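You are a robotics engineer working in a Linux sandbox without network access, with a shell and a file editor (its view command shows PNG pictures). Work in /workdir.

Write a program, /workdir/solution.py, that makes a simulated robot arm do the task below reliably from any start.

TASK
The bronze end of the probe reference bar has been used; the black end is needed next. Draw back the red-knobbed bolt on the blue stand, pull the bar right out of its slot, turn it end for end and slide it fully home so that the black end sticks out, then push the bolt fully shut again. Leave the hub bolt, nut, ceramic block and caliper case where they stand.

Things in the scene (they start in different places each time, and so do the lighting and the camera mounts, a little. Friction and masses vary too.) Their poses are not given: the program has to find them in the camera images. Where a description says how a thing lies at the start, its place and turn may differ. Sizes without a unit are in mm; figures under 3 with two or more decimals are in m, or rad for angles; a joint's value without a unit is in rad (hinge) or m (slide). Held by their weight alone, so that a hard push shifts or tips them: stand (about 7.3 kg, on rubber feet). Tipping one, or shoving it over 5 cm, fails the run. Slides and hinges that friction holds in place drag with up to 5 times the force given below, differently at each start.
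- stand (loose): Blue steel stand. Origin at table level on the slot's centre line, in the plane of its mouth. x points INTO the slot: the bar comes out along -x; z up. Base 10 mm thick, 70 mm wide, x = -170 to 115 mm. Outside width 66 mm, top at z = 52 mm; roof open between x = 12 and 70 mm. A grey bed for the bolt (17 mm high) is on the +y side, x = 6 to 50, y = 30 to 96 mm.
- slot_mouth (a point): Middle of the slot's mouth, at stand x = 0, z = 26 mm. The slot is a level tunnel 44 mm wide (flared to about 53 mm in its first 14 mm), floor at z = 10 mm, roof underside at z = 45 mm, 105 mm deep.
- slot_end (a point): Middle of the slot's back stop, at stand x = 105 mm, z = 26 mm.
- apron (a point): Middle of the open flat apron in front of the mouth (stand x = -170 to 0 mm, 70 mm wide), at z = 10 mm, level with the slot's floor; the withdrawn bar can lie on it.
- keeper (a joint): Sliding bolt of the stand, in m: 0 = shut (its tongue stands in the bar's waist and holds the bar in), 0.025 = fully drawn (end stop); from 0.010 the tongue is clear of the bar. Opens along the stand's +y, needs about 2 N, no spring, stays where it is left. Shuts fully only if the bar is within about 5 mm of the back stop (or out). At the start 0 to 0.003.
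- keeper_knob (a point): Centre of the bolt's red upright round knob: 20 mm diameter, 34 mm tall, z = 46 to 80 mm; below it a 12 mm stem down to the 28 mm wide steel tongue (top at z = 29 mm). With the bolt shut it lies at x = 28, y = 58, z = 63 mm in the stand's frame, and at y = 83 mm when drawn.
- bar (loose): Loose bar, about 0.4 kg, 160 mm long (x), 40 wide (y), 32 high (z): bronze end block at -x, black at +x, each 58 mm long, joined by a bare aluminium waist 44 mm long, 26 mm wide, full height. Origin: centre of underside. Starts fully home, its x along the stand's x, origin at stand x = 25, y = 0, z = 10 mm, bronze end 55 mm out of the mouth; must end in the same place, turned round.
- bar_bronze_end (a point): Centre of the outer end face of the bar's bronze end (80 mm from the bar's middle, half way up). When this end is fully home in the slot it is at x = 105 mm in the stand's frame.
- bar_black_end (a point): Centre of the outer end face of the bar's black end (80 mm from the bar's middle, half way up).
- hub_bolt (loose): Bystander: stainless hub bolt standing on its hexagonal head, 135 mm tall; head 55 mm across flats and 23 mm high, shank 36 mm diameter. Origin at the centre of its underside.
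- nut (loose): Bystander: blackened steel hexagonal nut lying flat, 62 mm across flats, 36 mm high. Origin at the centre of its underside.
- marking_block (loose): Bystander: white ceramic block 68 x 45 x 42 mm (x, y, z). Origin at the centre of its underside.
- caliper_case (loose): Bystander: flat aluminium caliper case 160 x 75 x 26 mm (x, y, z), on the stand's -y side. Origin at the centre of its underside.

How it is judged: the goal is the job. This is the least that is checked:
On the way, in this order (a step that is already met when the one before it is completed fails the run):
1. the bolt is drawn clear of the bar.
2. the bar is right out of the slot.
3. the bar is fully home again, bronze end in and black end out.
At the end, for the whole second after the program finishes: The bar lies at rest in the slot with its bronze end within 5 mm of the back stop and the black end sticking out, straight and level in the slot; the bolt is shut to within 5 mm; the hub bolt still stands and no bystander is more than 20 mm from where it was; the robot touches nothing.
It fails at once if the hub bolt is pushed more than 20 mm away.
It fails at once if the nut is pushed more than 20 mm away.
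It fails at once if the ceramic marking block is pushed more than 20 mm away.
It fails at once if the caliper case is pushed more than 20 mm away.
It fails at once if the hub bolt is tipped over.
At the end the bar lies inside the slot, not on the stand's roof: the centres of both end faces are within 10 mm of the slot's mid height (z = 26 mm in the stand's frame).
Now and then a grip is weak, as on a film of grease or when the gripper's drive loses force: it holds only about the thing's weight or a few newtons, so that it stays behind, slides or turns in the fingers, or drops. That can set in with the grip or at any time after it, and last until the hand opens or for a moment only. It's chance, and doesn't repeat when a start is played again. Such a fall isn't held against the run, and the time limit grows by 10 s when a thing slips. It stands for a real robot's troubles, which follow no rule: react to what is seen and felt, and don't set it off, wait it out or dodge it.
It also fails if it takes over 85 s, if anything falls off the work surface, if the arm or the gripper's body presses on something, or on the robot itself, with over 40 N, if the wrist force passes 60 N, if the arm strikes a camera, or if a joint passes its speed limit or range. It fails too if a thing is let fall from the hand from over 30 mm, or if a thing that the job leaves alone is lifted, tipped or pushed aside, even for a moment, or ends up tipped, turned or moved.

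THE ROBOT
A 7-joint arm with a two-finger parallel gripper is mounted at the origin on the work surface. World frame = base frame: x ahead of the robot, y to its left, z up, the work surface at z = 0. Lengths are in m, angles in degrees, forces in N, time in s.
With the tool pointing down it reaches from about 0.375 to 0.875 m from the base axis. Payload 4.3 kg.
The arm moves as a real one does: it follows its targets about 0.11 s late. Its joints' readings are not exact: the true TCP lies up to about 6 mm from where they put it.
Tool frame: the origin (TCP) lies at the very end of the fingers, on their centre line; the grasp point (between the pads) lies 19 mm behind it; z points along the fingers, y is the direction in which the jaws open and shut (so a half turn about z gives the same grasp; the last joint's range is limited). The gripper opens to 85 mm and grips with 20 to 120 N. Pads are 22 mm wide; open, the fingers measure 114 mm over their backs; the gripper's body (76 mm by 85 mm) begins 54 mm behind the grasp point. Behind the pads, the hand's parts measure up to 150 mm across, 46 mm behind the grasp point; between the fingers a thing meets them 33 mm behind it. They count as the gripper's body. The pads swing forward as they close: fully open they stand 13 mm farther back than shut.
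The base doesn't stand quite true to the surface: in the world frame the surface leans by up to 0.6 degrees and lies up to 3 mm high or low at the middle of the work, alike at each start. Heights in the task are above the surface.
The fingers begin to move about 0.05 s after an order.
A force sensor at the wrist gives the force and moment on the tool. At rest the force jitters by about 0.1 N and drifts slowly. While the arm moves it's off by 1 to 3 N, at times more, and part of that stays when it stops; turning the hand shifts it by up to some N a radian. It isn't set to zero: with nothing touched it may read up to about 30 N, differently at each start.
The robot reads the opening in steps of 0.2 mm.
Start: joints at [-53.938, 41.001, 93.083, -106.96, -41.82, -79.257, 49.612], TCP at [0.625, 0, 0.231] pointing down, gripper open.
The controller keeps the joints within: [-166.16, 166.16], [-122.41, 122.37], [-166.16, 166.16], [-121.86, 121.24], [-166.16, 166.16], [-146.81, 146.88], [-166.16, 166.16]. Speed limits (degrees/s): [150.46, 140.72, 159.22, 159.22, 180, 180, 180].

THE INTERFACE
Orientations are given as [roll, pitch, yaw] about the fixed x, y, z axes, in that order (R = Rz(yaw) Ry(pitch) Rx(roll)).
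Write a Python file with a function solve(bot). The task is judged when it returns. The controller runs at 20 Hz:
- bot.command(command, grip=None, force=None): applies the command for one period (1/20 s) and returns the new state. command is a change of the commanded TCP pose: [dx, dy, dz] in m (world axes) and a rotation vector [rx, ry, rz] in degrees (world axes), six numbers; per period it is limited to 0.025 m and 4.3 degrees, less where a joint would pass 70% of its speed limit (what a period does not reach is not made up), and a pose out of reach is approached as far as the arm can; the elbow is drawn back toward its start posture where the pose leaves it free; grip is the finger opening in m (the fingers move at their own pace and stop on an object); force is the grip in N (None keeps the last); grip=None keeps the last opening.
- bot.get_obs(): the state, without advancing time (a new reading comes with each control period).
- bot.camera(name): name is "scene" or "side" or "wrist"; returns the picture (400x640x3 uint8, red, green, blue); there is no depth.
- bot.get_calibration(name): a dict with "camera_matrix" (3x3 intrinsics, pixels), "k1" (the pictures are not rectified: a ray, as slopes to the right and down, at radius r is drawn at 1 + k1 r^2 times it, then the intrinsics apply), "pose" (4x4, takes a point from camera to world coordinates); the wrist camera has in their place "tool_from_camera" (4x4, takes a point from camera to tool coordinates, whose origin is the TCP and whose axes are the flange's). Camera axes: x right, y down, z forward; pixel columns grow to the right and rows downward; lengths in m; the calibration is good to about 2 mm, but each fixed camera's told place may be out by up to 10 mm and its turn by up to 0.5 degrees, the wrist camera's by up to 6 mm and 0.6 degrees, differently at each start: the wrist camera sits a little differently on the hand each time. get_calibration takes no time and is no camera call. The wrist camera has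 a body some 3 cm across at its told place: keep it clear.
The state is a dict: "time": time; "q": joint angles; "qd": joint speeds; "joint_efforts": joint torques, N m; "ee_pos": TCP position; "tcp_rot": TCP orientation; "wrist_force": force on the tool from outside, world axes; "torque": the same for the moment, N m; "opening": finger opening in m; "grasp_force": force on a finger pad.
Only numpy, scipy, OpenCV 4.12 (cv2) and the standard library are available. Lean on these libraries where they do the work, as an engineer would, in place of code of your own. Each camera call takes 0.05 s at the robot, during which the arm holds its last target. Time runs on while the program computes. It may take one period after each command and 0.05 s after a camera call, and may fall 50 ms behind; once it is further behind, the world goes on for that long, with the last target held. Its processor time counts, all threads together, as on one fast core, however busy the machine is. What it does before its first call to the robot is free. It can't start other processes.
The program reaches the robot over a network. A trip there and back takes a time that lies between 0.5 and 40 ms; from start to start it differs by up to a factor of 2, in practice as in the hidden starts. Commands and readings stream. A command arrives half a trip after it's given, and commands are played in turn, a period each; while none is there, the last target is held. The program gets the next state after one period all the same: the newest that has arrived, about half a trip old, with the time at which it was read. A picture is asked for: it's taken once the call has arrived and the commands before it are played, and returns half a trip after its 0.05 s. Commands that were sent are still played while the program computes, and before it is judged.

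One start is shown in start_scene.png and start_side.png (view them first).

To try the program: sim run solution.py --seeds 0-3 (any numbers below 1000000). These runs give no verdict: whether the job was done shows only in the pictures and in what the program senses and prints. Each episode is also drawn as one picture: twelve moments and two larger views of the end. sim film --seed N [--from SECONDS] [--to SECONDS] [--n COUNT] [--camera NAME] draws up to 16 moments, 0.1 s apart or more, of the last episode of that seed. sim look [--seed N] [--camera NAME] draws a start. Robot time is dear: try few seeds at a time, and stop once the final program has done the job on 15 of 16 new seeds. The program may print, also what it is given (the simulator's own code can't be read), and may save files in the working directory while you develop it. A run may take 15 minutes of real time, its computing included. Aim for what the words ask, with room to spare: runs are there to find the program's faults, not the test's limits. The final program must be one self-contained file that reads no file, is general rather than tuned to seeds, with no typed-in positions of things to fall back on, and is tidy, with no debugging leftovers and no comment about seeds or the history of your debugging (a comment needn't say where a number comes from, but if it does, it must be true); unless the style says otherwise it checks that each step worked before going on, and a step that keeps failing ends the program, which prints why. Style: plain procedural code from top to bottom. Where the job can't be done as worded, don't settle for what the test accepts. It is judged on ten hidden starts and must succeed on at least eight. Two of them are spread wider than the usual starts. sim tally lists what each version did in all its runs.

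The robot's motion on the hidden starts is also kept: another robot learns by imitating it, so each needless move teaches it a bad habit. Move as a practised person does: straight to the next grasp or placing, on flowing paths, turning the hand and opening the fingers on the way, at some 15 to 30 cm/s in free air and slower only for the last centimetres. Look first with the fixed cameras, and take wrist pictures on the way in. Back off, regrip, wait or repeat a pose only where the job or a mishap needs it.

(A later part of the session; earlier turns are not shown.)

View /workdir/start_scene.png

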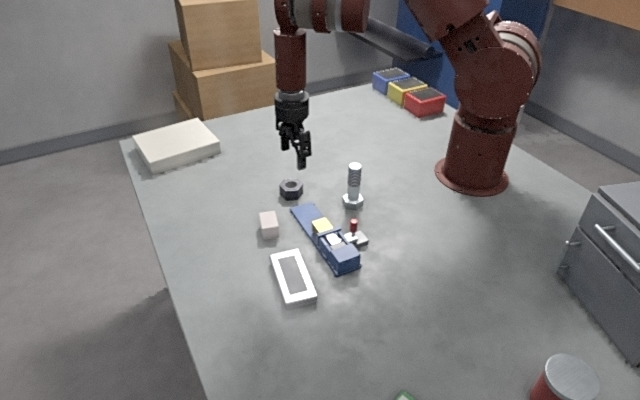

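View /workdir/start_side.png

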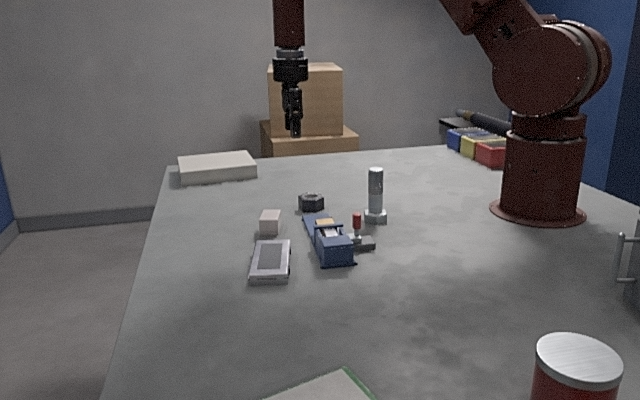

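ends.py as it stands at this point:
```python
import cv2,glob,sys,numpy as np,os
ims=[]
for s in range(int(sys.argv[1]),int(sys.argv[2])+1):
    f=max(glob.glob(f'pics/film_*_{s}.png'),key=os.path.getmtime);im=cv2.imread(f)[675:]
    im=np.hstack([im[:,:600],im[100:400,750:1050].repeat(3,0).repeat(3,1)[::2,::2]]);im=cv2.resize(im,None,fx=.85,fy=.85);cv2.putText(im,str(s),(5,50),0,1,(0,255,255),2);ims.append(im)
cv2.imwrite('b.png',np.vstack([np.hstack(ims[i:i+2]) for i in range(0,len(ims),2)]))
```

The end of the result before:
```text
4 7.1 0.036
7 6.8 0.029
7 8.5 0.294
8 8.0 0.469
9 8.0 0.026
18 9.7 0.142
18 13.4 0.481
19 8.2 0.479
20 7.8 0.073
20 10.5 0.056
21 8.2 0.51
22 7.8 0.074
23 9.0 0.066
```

```bash
cd /workdir; awk 'length>118' solution.py; for r in 220-223 224-227; do sim run solution.py --seeds $r | grep -v -E "drawn|printed"; done; sim tally | tail -1; python3 ends.py 220 227
```

View /workdir/b.png

```text
seed 220: ran (17.56 s, 0.14 s of it while the program computed)
  peaks (forces smoothed over 0.04 s; joint_speed as a share of its limit): {'wrist_N': 22.74, 'joint_speed': 0.4}
    done: the bar is home with its black end out and the bolt is shut
seed 221: ran (18.33 s, 0.08 s of it while the program computed)
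  peaks (forces smoothed over 0.04 s; joint_speed as a share of its limit): {'wrist_N': 15.55, 'joint_speed': 0.75}
    done: the bar is home with its black end out and the bolt is shut
seed 222: ran (20.9 s, 0.1 s of it while the program computed)
  peaks (forces smoothed over 0.04 s; joint_speed as a share of its limit): {'wrist_N': 27.85, 'joint_speed': 0.74}
    the bar has slipped
    the bar is not turned yet: taking it again
    done: the bar is home with its black end out and the bolt is shut
seed 223: ran (17.85 s, 0.09 s of it while the program computed)
  peaks (forces smoothed over 0.04 s; joint_speed as a share of its limit): {'wrist_N': 23.92, 'joint_speed': 0.44}
    done: the bar is home with its black end out and the bolt is shut
4 run
seed 224: ran (17.48 s, 0.09 s of it while the program computed)
  peaks (forces smoothed over 0.04 s; joint_speed as a share of its limit): {'wrist_N': 28.71, 'joint_speed': 0.55}
    done: the bar is home with its black end out and the bolt is shut
seed 225: ran (18.21 s, 0.08 s of it while the program computed)
  peaks (forces smoothed over 0.04 s; joint_speed as a share of its limit): {'wrist_N': 18.87, 'joint_speed': 0.83}
    done: the bar is home with its black end out and the bolt is shut
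seed 226: ran (18.52 s, 0.08 s of it while the program computed)
  peaks (forces smoothed over 0.04 s; joint_speed as a share of its limit): {'wrist_N': 21.7, 'joint_speed': 0.79}
    done: the bar is home with its black end out and the bolt is shut
seed 227: ran (18.15 s, 0.1 s of it while the program computed)
  peaks (forces smoothed over 0.04 s; joint_speed as a share of its limit): {'wrist_N': 25.9, 'joint_speed': 0.83}
    done: the bar is home with its black end out and the bolt is shut
4 run
version 18, solution.py as it stands: 8 runs, on seeds 220-227; peak wrist force 29 N, highest fall 0 mm, largest shift of a thing to be left alone 0 mm
```

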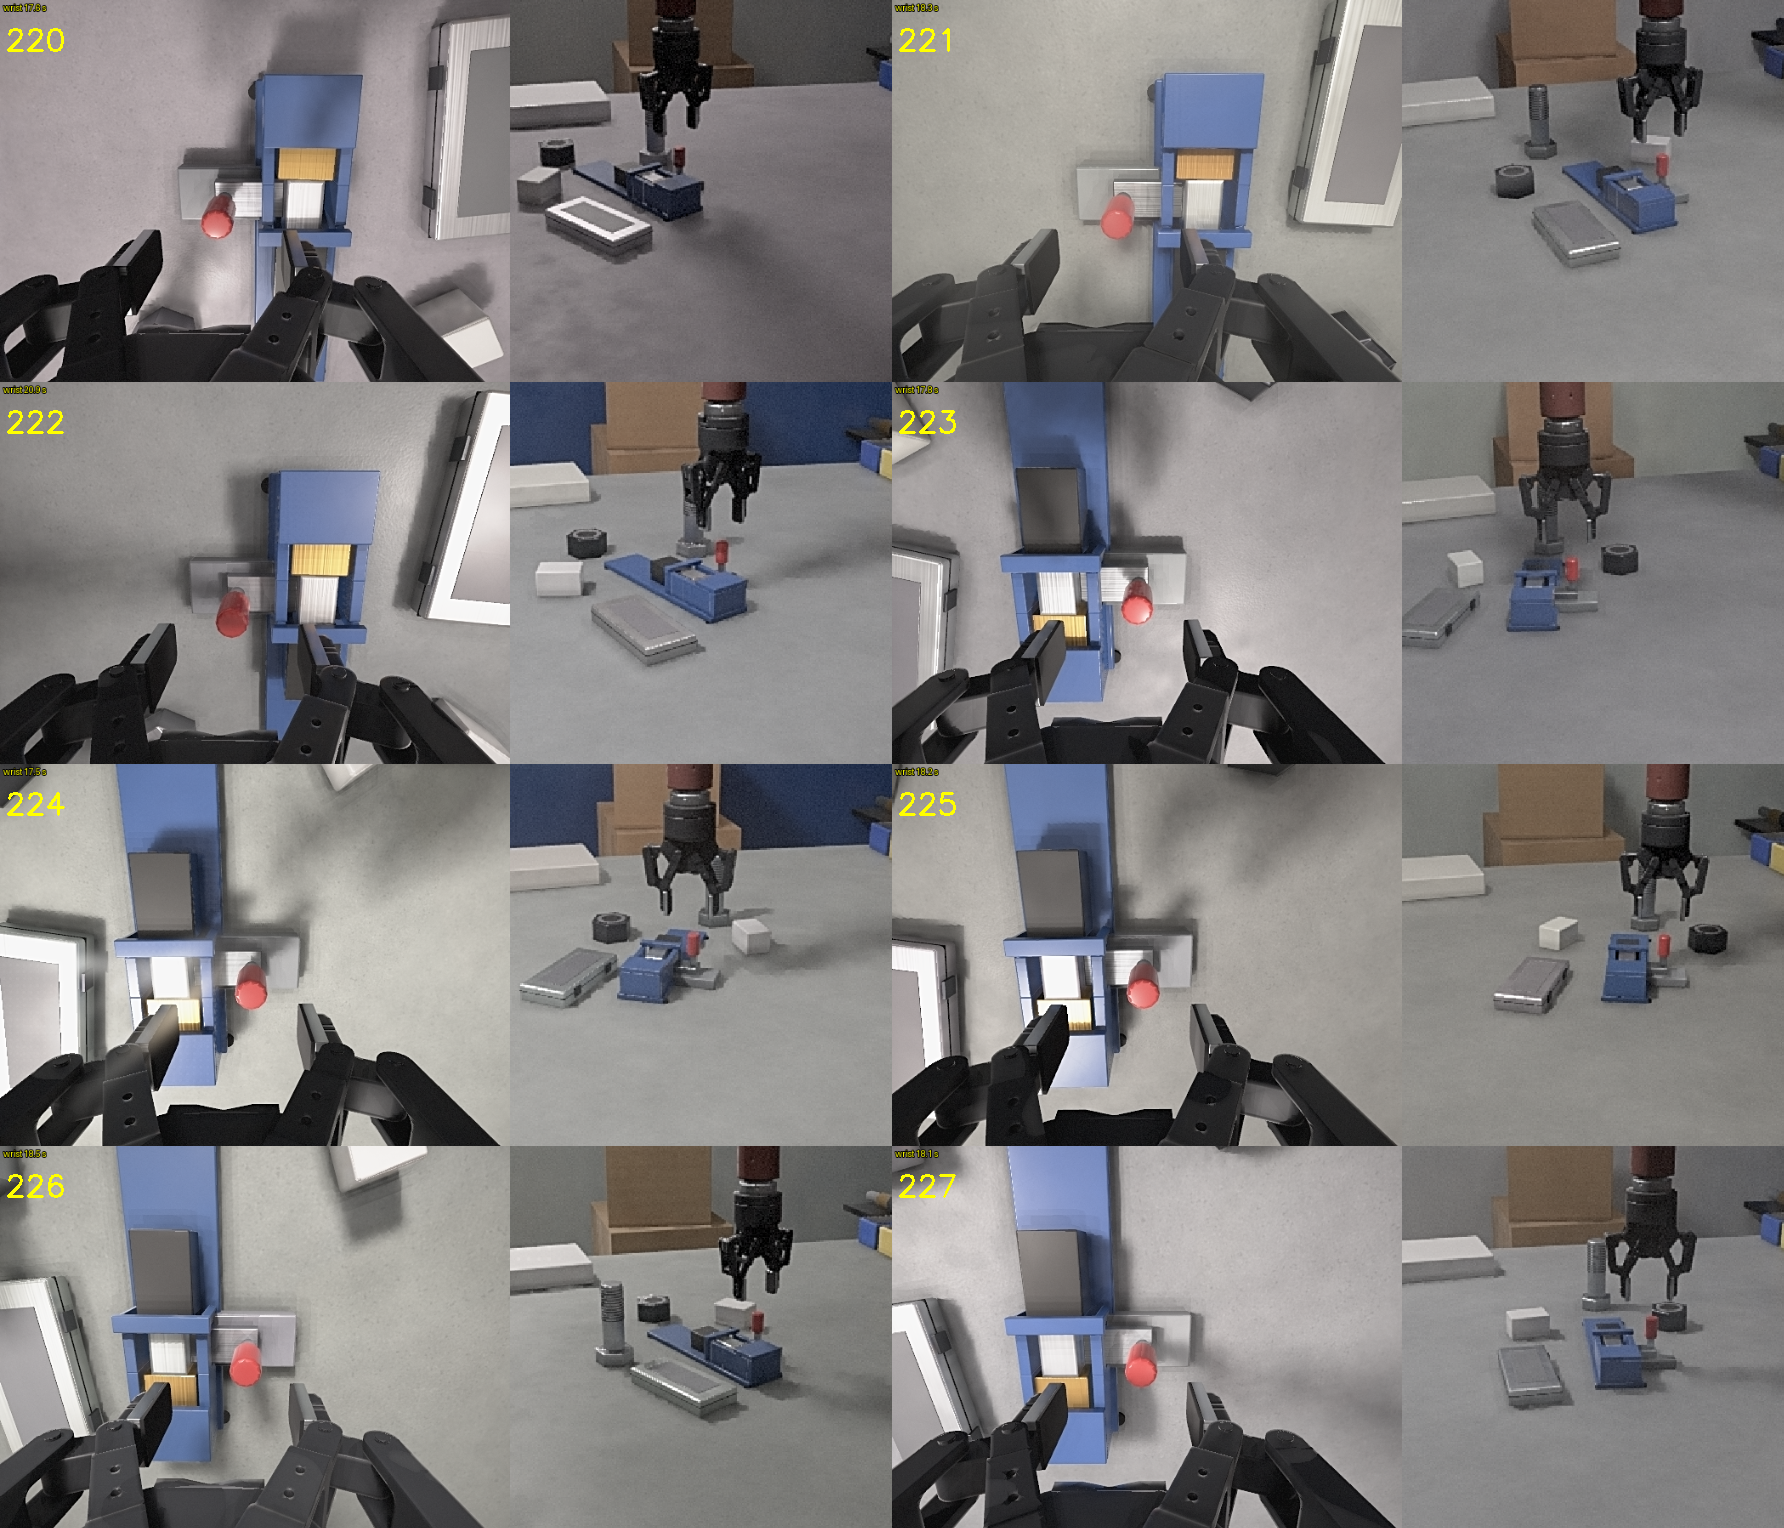

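```bash
cd /workdir; sim film --seed 222 --from 6.2 --to 10.7 --n 16 --camera wrist; cp $(ls -t pics/part_*_222.png | head -1) b.png
```

View /workdir/b.png

```text
picture: /workdir/pics/part_5_222.png
```

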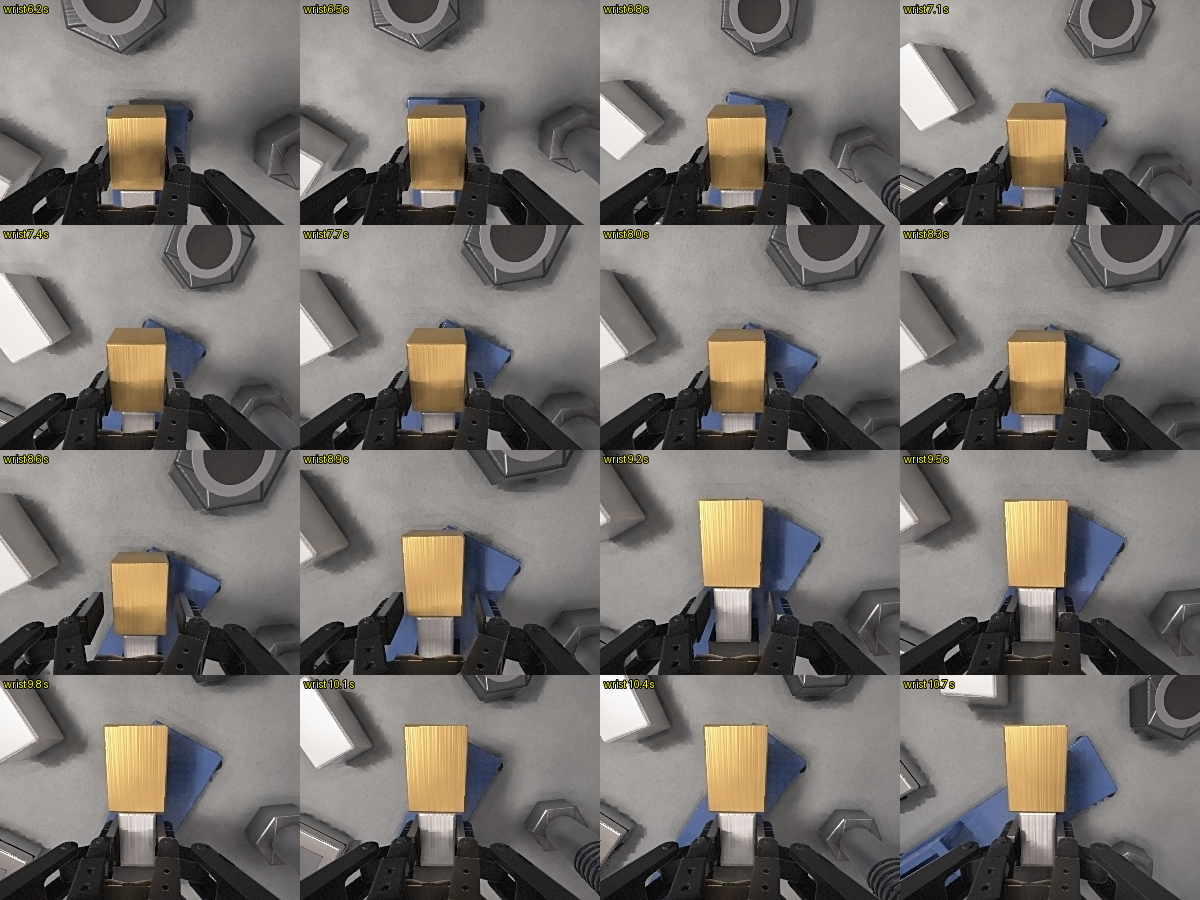

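```bash
cd /workdir; for r in 228-231 232-235; do sim run solution.py --seeds $r | grep -v -E "drawn|printed"; done; sim tally | tail -9; python3 ends.py 228 235
```

View /workdir/b.png

```text
seed 228: ran (18.24 s, 0.17 s of it while the program computed)
  peaks (forces smoothed over 0.04 s; joint_speed as a share of its limit): {'wrist_N': 32.94, 'joint_speed': 0.76}
    done: the bar is home with its black end out and the bolt is shut
seed 229: ran (17.97 s, 0.08 s of it while the program computed)
  peaks (forces smoothed over 0.04 s; joint_speed as a share of its limit): {'wrist_N': 25.85, 'joint_speed': 0.4}
    done: the bar is home with its black end out and the bolt is shut
seed 230: ran (17.32 s, 0.12 s of it while the program computed)
  peaks (forces smoothed over 0.04 s; joint_speed as a share of its limit): {'wrist_N': 21.69, 'joint_speed': 0.75}
    done: the bar is home with its black end out and the bolt is shut
seed 231: ran (17.86 s, 0.08 s of it while the program computed)
  peaks (forces smoothed over 0.04 s; joint_speed as a share of its limit): {'wrist_N': 27.54, 'joint_speed': 0.58}
    done: the bar is home with its black end out and the bolt is shut
4 run
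seed 232: ran (17.61 s, 0.14 s of it while the program computed)
  peaks (forces smoothed over 0.04 s; joint_speed as a share of its limit): {'wrist_N': 27.86, 'joint_speed': 0.73}
    done: the bar is home with its black end out and the bolt is shut
seed 233: ran (20.8 s, 0.13 s of it while the program computed)
  peaks (forces smoothed over 0.04 s; joint_speed as a share of its limit): {'wrist_N': 22.88, 'joint_speed': 0.45}
    the bar has slipped
    the bar is not turned yet: taking it again
    done: the bar is home with its black end out and the bolt is shut
seed 234: ran (18.34 s, 0.09 s of it while the program computed)
  peaks (forces smoothed over 0.04 s; joint_speed as a share of its limit): {'wrist_N': 19.1, 'joint_speed': 0.64}
    done: the bar is home with its black end out and the bolt is shut
seed 235: ran (18.31 s, 0.07 s of it while the program computed)
  peaks (forces smoothed over 0.04 s; joint_speed as a share of its limit): {'wrist_N': 18.05, 'joint_speed': 0.6}
    done: the bar is home with its black end out and the bolt is shut
4 run
version 10, dev.py: 4 runs, on seeds 9-12; peak wrist force 37 N, highest fall 0 mm, largest shift of a thing to be left alone 0 mm
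version 11, dev.py: 2 runs, on seeds 2-3; peak wrist force 71 N, highest fall 31 mm, largest shift of a thing to be left alone 1 mm
version 12, dev.py: 2 runs, on seeds 2-3; peak wrist force 89 N, highest fall 25 mm, largest shift of a thing to be left alone 0 mm
version 13, dev.py: 2 runs, on seeds 2-3; peak wrist force 27 N, highest fall 31 mm, largest shift of a thing to be left alone 0 mm
version 14, solution.py: 4 runs, on seeds 200-203; peak wrist force 30 N, highest fall 0 mm, largest shift of a thing to be left alone 0 mm
version 15, dev.py: 1 runs, on seeds 202; peak wrist force 30 N, highest fall 0 mm, largest shift of a thing to be left alone 0 mm
version 16, solution.py: 16 runs, on seeds 204-219; peak wrist force 33 N, highest fall 0 mm, largest shift of a thing to be left alone 0 mm
version 17, dev.py: 2 runs, on seeds 212,216; peak wrist force 14 N, highest fall 0 mm, largest shift of a thing to be left alone 0 mm
version 18, solution.py as it stands: 16 runs, on seeds 220-235; peak wrist force 33 N, highest fall 0 mm, largest shift of a thing to be left alone 0 mm
```

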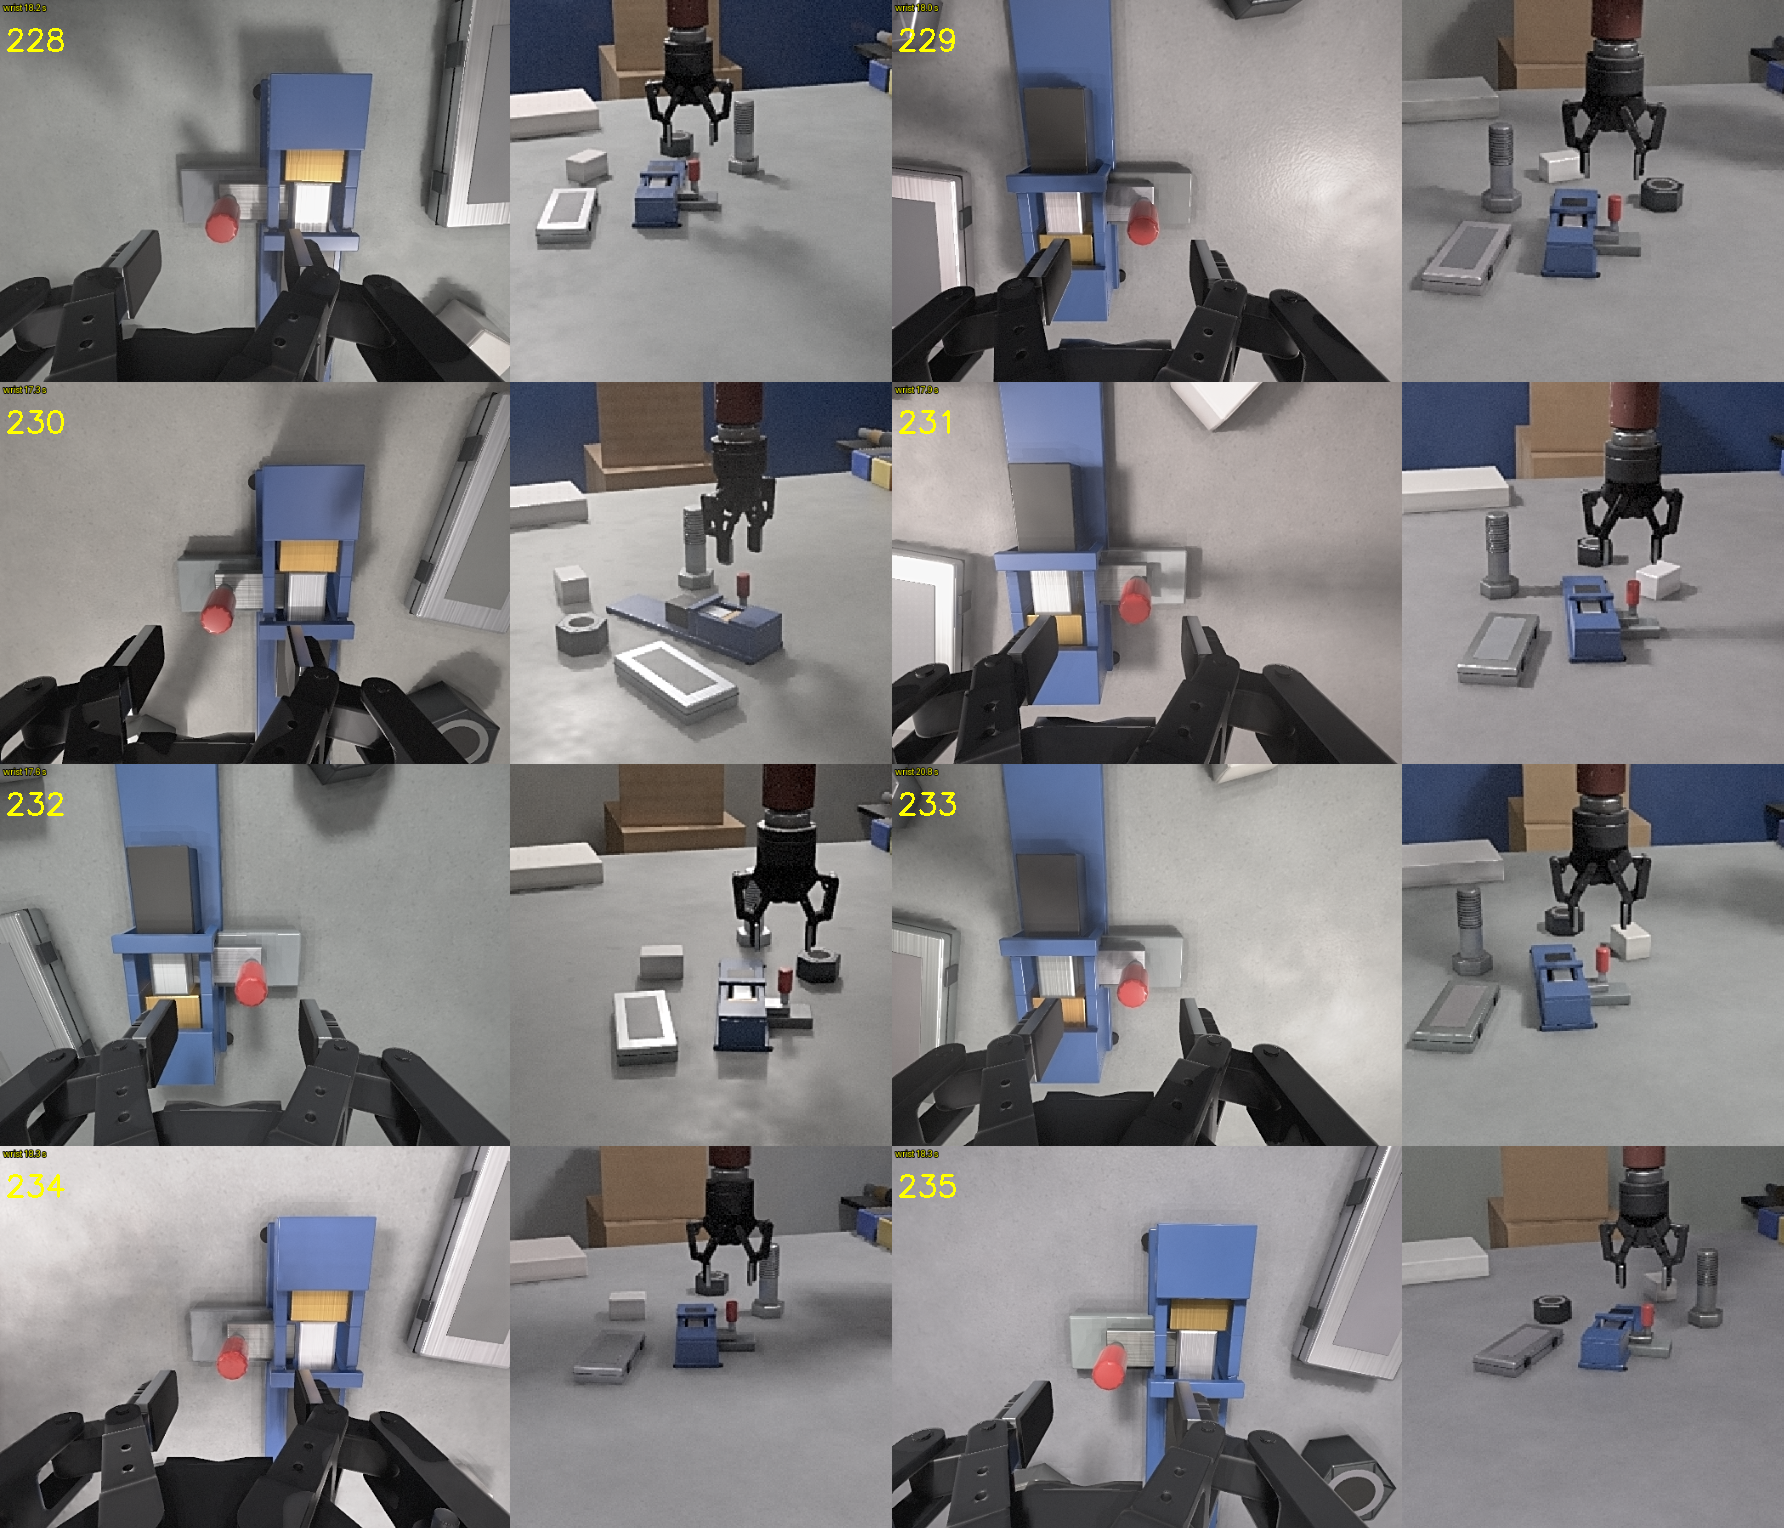

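```bash
cd /workdir; sim film --seed 233 --from 6.0 --to 10.5 --n 16 --camera wrist; cp $(ls -t pics/part_*_233.png | head -1) b.png; grep -n -i -E "seed|debug|open\(" solution.py
```

View /workdir/b.png

```text
picture: /workdir/pics/part_6_233.png
```

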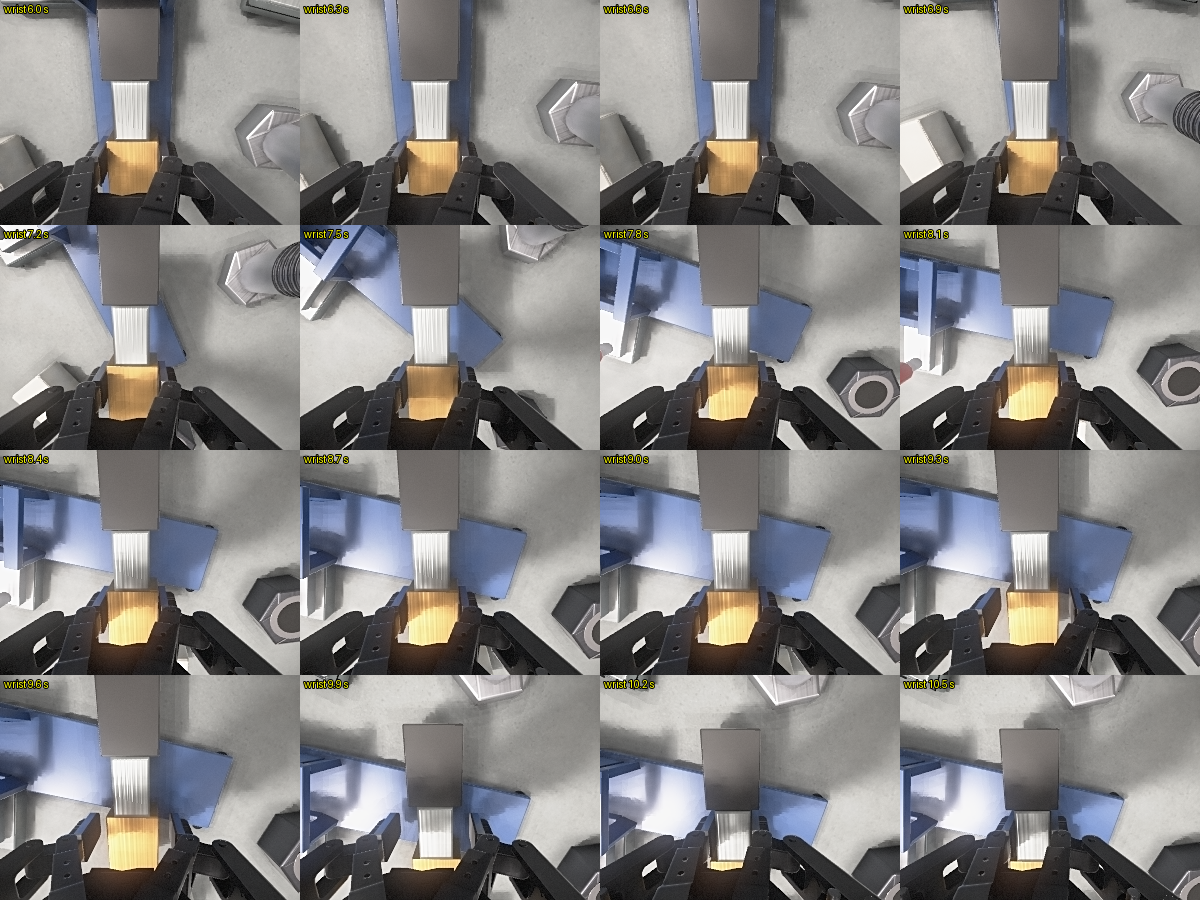

